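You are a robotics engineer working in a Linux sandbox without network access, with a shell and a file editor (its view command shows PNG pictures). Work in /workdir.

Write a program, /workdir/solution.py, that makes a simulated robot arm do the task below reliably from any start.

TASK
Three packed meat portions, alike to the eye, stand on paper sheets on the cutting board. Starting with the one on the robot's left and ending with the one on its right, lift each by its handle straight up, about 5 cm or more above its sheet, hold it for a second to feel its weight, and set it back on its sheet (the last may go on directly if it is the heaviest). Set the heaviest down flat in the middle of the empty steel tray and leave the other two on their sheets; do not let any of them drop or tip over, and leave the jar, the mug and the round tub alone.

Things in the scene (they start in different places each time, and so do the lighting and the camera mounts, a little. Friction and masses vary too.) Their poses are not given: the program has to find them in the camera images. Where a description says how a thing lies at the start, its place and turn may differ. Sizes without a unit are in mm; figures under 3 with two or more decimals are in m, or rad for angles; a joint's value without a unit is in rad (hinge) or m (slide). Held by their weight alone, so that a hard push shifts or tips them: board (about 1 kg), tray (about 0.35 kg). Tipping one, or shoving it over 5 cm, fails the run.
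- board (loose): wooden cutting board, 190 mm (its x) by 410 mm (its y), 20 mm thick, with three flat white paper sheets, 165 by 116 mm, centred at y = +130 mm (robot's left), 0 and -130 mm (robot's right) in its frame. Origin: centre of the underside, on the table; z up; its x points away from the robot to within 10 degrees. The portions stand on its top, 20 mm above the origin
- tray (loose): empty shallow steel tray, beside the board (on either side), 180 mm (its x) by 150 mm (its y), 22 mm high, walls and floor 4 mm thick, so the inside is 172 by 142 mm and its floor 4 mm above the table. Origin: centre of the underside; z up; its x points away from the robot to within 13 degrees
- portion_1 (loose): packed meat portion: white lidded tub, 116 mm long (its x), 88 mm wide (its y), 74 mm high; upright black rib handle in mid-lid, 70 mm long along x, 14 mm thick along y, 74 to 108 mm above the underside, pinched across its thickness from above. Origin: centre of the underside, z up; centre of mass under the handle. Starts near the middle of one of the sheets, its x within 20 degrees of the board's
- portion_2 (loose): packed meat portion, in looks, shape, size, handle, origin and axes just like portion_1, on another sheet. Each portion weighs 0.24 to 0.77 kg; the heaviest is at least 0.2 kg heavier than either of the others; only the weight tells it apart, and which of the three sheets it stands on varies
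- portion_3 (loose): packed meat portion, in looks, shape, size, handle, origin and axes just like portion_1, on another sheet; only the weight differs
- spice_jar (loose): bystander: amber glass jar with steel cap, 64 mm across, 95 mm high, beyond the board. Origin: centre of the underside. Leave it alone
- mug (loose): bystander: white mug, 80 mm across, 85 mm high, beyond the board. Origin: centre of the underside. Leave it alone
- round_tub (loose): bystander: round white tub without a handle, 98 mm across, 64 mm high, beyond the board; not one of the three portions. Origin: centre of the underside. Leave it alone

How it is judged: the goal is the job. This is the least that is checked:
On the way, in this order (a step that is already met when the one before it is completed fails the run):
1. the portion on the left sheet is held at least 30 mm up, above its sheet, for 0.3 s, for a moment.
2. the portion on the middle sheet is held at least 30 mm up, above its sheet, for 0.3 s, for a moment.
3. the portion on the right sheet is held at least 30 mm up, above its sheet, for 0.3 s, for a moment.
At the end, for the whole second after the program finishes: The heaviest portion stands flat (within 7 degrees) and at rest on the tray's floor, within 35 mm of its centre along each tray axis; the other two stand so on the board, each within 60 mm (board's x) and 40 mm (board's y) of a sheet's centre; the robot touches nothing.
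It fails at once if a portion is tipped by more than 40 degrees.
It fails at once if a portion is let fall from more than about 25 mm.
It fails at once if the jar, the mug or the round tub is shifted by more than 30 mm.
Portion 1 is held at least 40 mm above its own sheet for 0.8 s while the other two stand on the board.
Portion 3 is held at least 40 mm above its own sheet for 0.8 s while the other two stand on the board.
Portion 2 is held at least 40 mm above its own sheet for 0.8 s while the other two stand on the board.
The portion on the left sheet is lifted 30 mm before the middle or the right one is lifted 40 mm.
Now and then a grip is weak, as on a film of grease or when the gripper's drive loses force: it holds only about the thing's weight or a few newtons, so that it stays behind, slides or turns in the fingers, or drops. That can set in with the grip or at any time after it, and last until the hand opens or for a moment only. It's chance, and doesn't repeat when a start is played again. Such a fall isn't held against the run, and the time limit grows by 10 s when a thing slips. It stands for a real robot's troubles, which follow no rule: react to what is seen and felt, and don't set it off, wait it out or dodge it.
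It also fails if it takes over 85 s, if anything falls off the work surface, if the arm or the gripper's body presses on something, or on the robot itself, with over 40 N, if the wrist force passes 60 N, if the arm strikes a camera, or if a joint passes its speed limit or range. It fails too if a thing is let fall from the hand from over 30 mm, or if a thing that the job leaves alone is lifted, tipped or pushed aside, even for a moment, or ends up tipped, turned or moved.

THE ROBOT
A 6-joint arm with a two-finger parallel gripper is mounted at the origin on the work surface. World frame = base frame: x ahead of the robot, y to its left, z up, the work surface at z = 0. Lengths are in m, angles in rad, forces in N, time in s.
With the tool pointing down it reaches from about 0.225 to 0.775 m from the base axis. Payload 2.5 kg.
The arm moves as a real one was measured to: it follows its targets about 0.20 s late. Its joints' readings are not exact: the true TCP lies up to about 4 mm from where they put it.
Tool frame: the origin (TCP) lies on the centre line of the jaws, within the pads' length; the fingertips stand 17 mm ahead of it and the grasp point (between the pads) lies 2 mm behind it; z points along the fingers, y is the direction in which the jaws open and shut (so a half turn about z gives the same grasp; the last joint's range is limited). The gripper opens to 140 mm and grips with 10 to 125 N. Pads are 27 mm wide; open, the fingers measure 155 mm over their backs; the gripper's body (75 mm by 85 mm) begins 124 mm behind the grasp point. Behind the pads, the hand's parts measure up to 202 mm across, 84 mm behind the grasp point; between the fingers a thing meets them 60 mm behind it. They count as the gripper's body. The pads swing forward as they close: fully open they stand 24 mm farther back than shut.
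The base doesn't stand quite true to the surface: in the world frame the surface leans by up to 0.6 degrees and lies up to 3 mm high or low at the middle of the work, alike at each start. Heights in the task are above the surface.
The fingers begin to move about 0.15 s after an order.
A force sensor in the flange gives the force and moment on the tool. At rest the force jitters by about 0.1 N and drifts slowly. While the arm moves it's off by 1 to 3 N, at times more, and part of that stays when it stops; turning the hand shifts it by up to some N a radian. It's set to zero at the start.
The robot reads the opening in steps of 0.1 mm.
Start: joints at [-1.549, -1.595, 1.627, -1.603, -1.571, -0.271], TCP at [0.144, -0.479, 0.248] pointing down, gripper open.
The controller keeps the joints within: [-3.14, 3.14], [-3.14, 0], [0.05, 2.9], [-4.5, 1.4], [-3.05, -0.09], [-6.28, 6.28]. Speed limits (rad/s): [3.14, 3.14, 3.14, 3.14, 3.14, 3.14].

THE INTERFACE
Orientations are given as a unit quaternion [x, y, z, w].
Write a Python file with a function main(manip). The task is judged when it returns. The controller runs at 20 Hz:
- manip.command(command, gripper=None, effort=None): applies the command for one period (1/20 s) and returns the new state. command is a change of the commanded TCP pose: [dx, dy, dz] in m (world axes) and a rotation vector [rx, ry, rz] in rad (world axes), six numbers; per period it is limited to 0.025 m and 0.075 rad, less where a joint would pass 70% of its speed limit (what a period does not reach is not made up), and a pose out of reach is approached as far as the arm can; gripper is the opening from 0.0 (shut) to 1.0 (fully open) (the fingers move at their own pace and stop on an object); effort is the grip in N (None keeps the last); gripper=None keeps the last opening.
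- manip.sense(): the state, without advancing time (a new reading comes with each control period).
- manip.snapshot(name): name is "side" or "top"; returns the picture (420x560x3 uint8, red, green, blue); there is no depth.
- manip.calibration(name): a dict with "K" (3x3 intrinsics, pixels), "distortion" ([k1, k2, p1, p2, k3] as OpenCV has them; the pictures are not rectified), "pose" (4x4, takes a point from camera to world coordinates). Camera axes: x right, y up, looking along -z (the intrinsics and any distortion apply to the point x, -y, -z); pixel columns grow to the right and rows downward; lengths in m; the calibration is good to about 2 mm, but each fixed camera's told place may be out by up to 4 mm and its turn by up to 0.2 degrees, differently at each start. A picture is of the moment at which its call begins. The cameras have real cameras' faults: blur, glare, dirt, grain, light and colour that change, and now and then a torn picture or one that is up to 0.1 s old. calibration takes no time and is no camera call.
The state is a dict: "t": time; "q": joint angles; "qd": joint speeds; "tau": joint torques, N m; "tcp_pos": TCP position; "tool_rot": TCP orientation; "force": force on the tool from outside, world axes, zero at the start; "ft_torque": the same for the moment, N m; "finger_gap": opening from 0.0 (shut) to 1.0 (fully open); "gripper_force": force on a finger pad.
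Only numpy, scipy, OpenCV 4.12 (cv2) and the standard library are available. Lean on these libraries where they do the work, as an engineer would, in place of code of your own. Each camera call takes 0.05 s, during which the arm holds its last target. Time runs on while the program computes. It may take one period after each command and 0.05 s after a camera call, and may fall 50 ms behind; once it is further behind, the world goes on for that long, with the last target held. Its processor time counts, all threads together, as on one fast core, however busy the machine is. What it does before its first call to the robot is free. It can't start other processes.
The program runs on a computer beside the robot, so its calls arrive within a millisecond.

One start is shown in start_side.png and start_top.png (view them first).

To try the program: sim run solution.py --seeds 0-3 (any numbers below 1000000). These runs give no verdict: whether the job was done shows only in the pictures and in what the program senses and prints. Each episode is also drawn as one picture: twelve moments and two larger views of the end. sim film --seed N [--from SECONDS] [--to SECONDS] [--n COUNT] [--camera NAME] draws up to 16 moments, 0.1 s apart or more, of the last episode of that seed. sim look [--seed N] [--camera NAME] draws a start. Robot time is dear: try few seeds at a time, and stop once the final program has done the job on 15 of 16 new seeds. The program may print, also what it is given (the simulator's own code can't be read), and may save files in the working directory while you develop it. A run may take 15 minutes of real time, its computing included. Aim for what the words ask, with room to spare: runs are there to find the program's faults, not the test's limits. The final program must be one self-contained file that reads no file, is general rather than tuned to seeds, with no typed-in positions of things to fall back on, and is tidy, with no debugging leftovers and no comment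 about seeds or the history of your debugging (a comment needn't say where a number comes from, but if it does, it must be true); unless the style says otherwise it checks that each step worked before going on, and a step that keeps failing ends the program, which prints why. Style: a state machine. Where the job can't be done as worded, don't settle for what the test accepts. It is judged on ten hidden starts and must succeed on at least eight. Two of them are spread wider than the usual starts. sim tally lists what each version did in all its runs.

View /workdir/start_side.png

View /workdir/start_top.png

```bash
cd /workdir; ls -la; sim --help; sim run --help; sim look --help; nproc; python3 -c "import cv2,scipy;print(cv2.__version__,scipy.__version__)"
```

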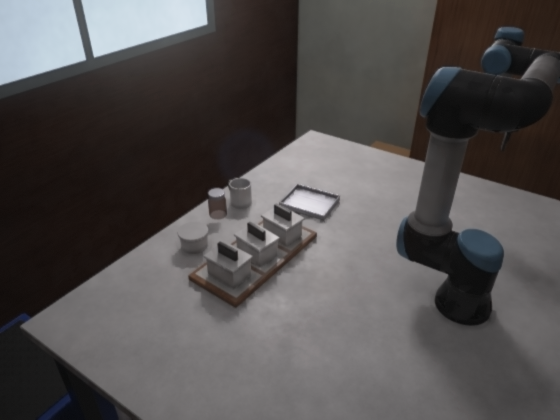

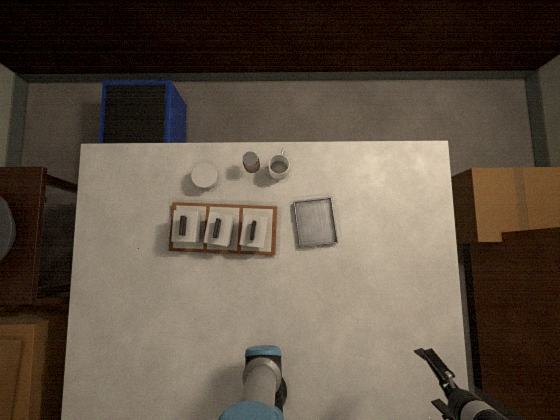

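```text
total 596
drwxr-xr-x  3 agent agent   4096 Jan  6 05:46 .
drwxr-xr-x 23 root  root    4096 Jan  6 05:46 ..
drwxr-xr-x  2 agent agent   4096 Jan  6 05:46 pics
-rw-r--r--  1 agent agent 212674 Jan  1  1970 start_side.png
-rw-r--r--  1 agent agent 381232 Jan  1  1970 start_top.png
usage: sim [-h] {run,look,film,tally} ...

positional arguments:
  {run,look,film,tally}

options:
  -h, --help            show this help message and exit
usage: sim run [-h] [--seeds SEEDS] [--film] program

positional arguments:
  program

options:
  -h, --help     show this help message and exit
  --seeds SEEDS
  --film
usage: sim look [-h] [--seed SEED] [--camera CAMERA]

options:
  -h, --help       show this help message and exit
  --seed SEED
  --camera CAMERA
4
4.12.0 1.16.1
```

```bash
cd /workdir; mkdir -p data; cat > cap.py <<'E'
import numpy as np, pickle, time, os
def main(manip):
    d={'cal':{n:manip.calibration(n) for n in('top','side')},'im':{'top':[],'side':[]}}
    for i in range(7):
        for n in('top','side'): d['im'][n].append(manip.snapshot(n))
    d['s']=manip.sense()
    k=int(abs(np.array(d['cal']['top']['pose'])[0,3])*1e7)
    print(k,d['cal'],d['s'])
    pickle.dump(d,open('/workdir/data/c%d.pkl'%k,'wb'))
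E
time sim run cap.py --seeds 0-3; ls data pics; sim look --seed 5; sim tally
```

```text
seed 0: ran (2.0 s)
  peaks (forces smoothed over 0.04 s; joint_speed as a share of its limit): {'wrist_N': 0.04, 'joint_speed': 0.0}
  printed:
    5225114 {'top': {'K': array([[305.56166667,   0.        , 277.63916667],
           [  0.        , 305.56166667, 214.47      ],
           [  0.        ,   0.        ,   1.        ]]), 'distortion': array([0., 0., 0., 0., 0.]), 'pose': array([[-0.00590393,  0.99443987, -0.10514037,  0.52251149],
           [-0.99998055, -0.00565954,  0.00262255, -0.05632414],
           [ 0.00201292,  0.10515381,  0.99445393,  1.17714041],
           [ 0.        ,  0.        ,  0.        ,  1.        ]])}, 'side': {'K': array([[468.46625,   0.     , 279.5    ],
           [  0.     , 468.46625, 209.5    ],
           [  0.     ,   0.     ,   1.     ]]), 'distortion': array([0., 0., 0., 0., 0.]), 'pose': array([[-0.82965712,  0.33327448, -0.44788077, -0.0793938 ],
           [-0.55793349, -0.46699548,  0.68602146,  1.04893452],
           [ 0.01947515,  0.81905027,  0.57339112,  0.96489491],
           [ 0.        ,  0.        ,  0.        ,  1.        ]])}} {'t': 0.7, 'q': array([-1.549296, -1.5945  ,  1.6272  , -1.6035  , -1.5708  , -0.271308]), 'qd': array([ 0.00012872, -0.00101078,  0.00090179,  0.00211578,  0.00045165,
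           -0.00058792]), 'tau': array([ 1.44675121e-01, -2.23894492e+01, -2.37143223e+01, -2.66243102e+00,
            3.64000840e-03, -1.75829811e-02]), 'tcp_pos': array([ 0.14432414, -0.47872639,  0.24819886]), 'tool_rot': array([ 8.02696131e-01, -5.96388231e-01, -3.23575876e-07,  2.57711399e-06]), 'force': array([-0.15122359, -0.03869344,  0.0474379 ]), 'ft_torque': array([ 0.02550008, -0.00470883,  0.00171418]), 'gripper_force': 0.0, 'finger_gap': 1.0004285714285712}
seed 1: ran (2.0 s)
  peaks (forces smoothed over 0.04 s; joint_speed as a share of its limit): {'wrist_N': 0.04, 'joint_speed': 0.0}
  printed:
    5076274 {'top': {'K': array([[305.56166667,   0.        , 277.63916667],
           [  0.        , 305.56166667, 214.47      ],
           [  0.        ,   0.        ,   1.        ]]), 'distortion': array([0., 0., 0., 0., 0.]), 'pose': array([[-2.01375318e-02,  9.93247341e-01, -1.14254976e-01,
             5.07627462e-01],
           [-9.99795432e-01, -2.02216479e-02,  4.22864222e-04,
            -4.65101489e-02],
           [-1.89041513e-03,  1.14240119e-01,  9.93451369e-01,
             1.19988718e+00],
           [ 0.00000000e+00,  0.00000000e+00,  0.00000000e+00,
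             1.00000000e+00]])}, 'side': {'K': array([[468.46625,   0.     , 279.5    ],
           [  0.     , 468.46625, 209.5    ],
           [  0.     ,   0.     ,   1.     ]]), 'distortion': array([0., 0., 0., 0., 0.]), 'pose': array([[-0.84384091,  0.30097652, -0.44423603, -0.07979015],
           [-0.53642393, -0.49397067,  0.68428236,  1.06346908],
           [-0.01348665,  0.81572428,  0.57828367,  0.9790781 ],
           [ 0.        ,  0.        ,  0.        ,  1.        ]])}} {'t': 0.7, 'q': array([-1.549296, -1.5945  ,  1.6272  , -1.6035  , -1.5708  , -0.271296]), 'qd': array([ 0.00107436,  0.00099741, -0.00135513, -0.00084293,  0.00027787,
            0.00045098]), 'tau': array([ 1.40727733e-01, -2.24067188e+01, -2.37247301e+01, -2.62225543e+00,
            9.38725173e-03,  7.26341969e-03]), 'tcp_pos': array([ 0.14432414, -0.47872639,  0.24819886]), 'tool_rot': array([ 8.02692552e-01, -5.96393047e-01, -3.23560414e-07,  2.57711593e-06]), 'force': array([0.00030734, 0.22318064, 0.03456595]), 'ft_torque': array([0.00358749, 0.00571076, 0.00185669]), 'gripper_force': 0.0, 'finger_gap': 1.0004285714285712}
seed 2: ran (2.0 s)
  peaks (forces smoothed over 0.04 s; joint_speed as a share of its limit): {'wrist_N': 0.04, 'joint_speed': 0.0}
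  printed:
    5173234 {'top': {'K': array([[305.56166667,   0.        , 277.63916667],
           [  0.        , 305.56166667, 214.47      ],
           [  0.        ,   0.        ,   1.        ]]), 'distortion': array([0., 0., 0., 0., 0.]), 'pose': array([[ 0.01503554,  0.99393577, -0.1089294 ,  0.51732349],
           [-0.99953029,  0.01785028,  0.02491116, -0.02859886],
           [ 0.02670451,  0.10850368,  0.9937373 ,  1.20290157],
           [ 0.        ,  0.        ,  0.        ,  1.        ]])}, 'side': {'K': array([[468.46625,   0.     , 279.5    ],
           [  0.     , 468.46625, 209.5    ],
           [  0.     ,   0.     ,   1.     ]]), 'distortion': array([0., 0., 0., 0., 0.]), 'pose': array([[-0.83181508,  0.32735266, -0.44824536, -0.08392994],
           [-0.55497624, -0.47709389,  0.68145637,  1.06616484],
           [ 0.00922143,  0.81561122,  0.57852684,  1.00050897],
           [ 0.        ,  0.        ,  0.        ,  1.        ]])}} {'t': 0.7, 'q': array([-1.549296, -1.5945  ,  1.6272  , -1.6035  , -1.5708  , -0.271296]), 'qd': array([ 0.00034648,  0.00034766, -0.00055113, -0.00180424, -0.00184627,
            0.00097562]), 'tau': array([ 1.71777847e-01, -2.24365623e+01, -2.37323126e+01, -2.62322394e+00,
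            4.09573874e-02, -1.35226251e-02]), 'tcp_pos': array([ 0.14432414, -0.47872639,  0.24819886]), 'tool_rot': array([ 8.02692552e-01, -5.96393047e-01, -3.23560414e-07,  2.57711593e-06]), 'force': array([ 0.08446869,  0.10568347, -0.00651867]), 'ft_torque': array([-0.00906975,  0.01349318,  0.01550973]), 'gripper_force': 0.0, 'finger_gap': 1.0004285714285712}
seed 3: ran (2.0 s)
  peaks (forces smoothed over 0.04 s; joint_speed as a share of its limit): {'wrist_N': 0.04, 'joint_speed': 0.0}
  printed:
    5305943 {'top': {'K': array([[305.56166667,   0.        , 277.63916667],
           [  0.        , 305.56166667, 214.47      ],
           [  0.        ,   0.        ,   1.        ]]), 'distortion': array([0., 0., 0., 0., 0.]), 'pose': array([[ 0.0232165 ,  0.99656234, -0.07952667,  0.53059434],
           [-0.99968471,  0.02238088, -0.01138283, -0.04552183],
           [-0.00956382,  0.07976587,  0.99676775,  1.20414437],
           [ 0.        ,  0.        ,  0.        ,  1.        ]])}, 'side': {'K': array([[468.46625,   0.     , 279.5    ],
           [  0.     , 468.46625, 209.5    ],
           [  0.     ,   0.     ,   1.     ]]), 'distortion': array([0., 0., 0., 0., 0.]), 'pose': array([[-0.83589273,  0.31601464, -0.44879626, -0.09980388],
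           [-0.54868556, -0.45859982,  0.699021  ,  1.07087165],
           [ 0.01508299,  0.8305546 ,  0.55673293,  0.96478404],
           [ 0.        ,  0.        ,  0.        ,  1.        ]])}} {'t': 0.7, 'q': array([-1.549296, -1.5945  ,  1.6272  , -1.6035  , -1.5708  , -0.271308]), 'qd': array([-1.06716899e-04,  2.16572344e-04,  2.72471263e-05, -1.04002874e-03,
            9.49645978e-04,  1.65781551e-04]), 'tau': array([ 1.39002460e-01, -2.23960008e+01, -2.37410663e+01, -2.65390864e+00,
            4.70138503e-02, -8.77071930e-03]), 'tcp_pos': array([ 0.14432414, -0.47872639,  0.24819886]), 'tool_rot': array([ 8.02696131e-01, -5.96388231e-01, -3.23575876e-07,  2.57711399e-06]), 'force': array([-0.02624672, -0.11454387,  0.16138195]), 'ft_torque': array([ 0.01032293, -0.00018299,  0.01023516]), 'gripper_force': 0.0, 'finger_gap': 1.0004285714285712}
4 run
data:
c5076274.pkl
c5173234.pkl
c5225114.pkl
c5305943.pkl

pics:
picture: /workdir/pics/look_1.png
version 1, cap.py: 4 runs, on seeds 0-3; peak wrist force 0 N, highest fall 0 mm, largest shift of a thing to be left alone 0 mm
The program as it stands hasn't run.

real	0m6.505s
user	0m0.022s
sys	0m0.007s
```

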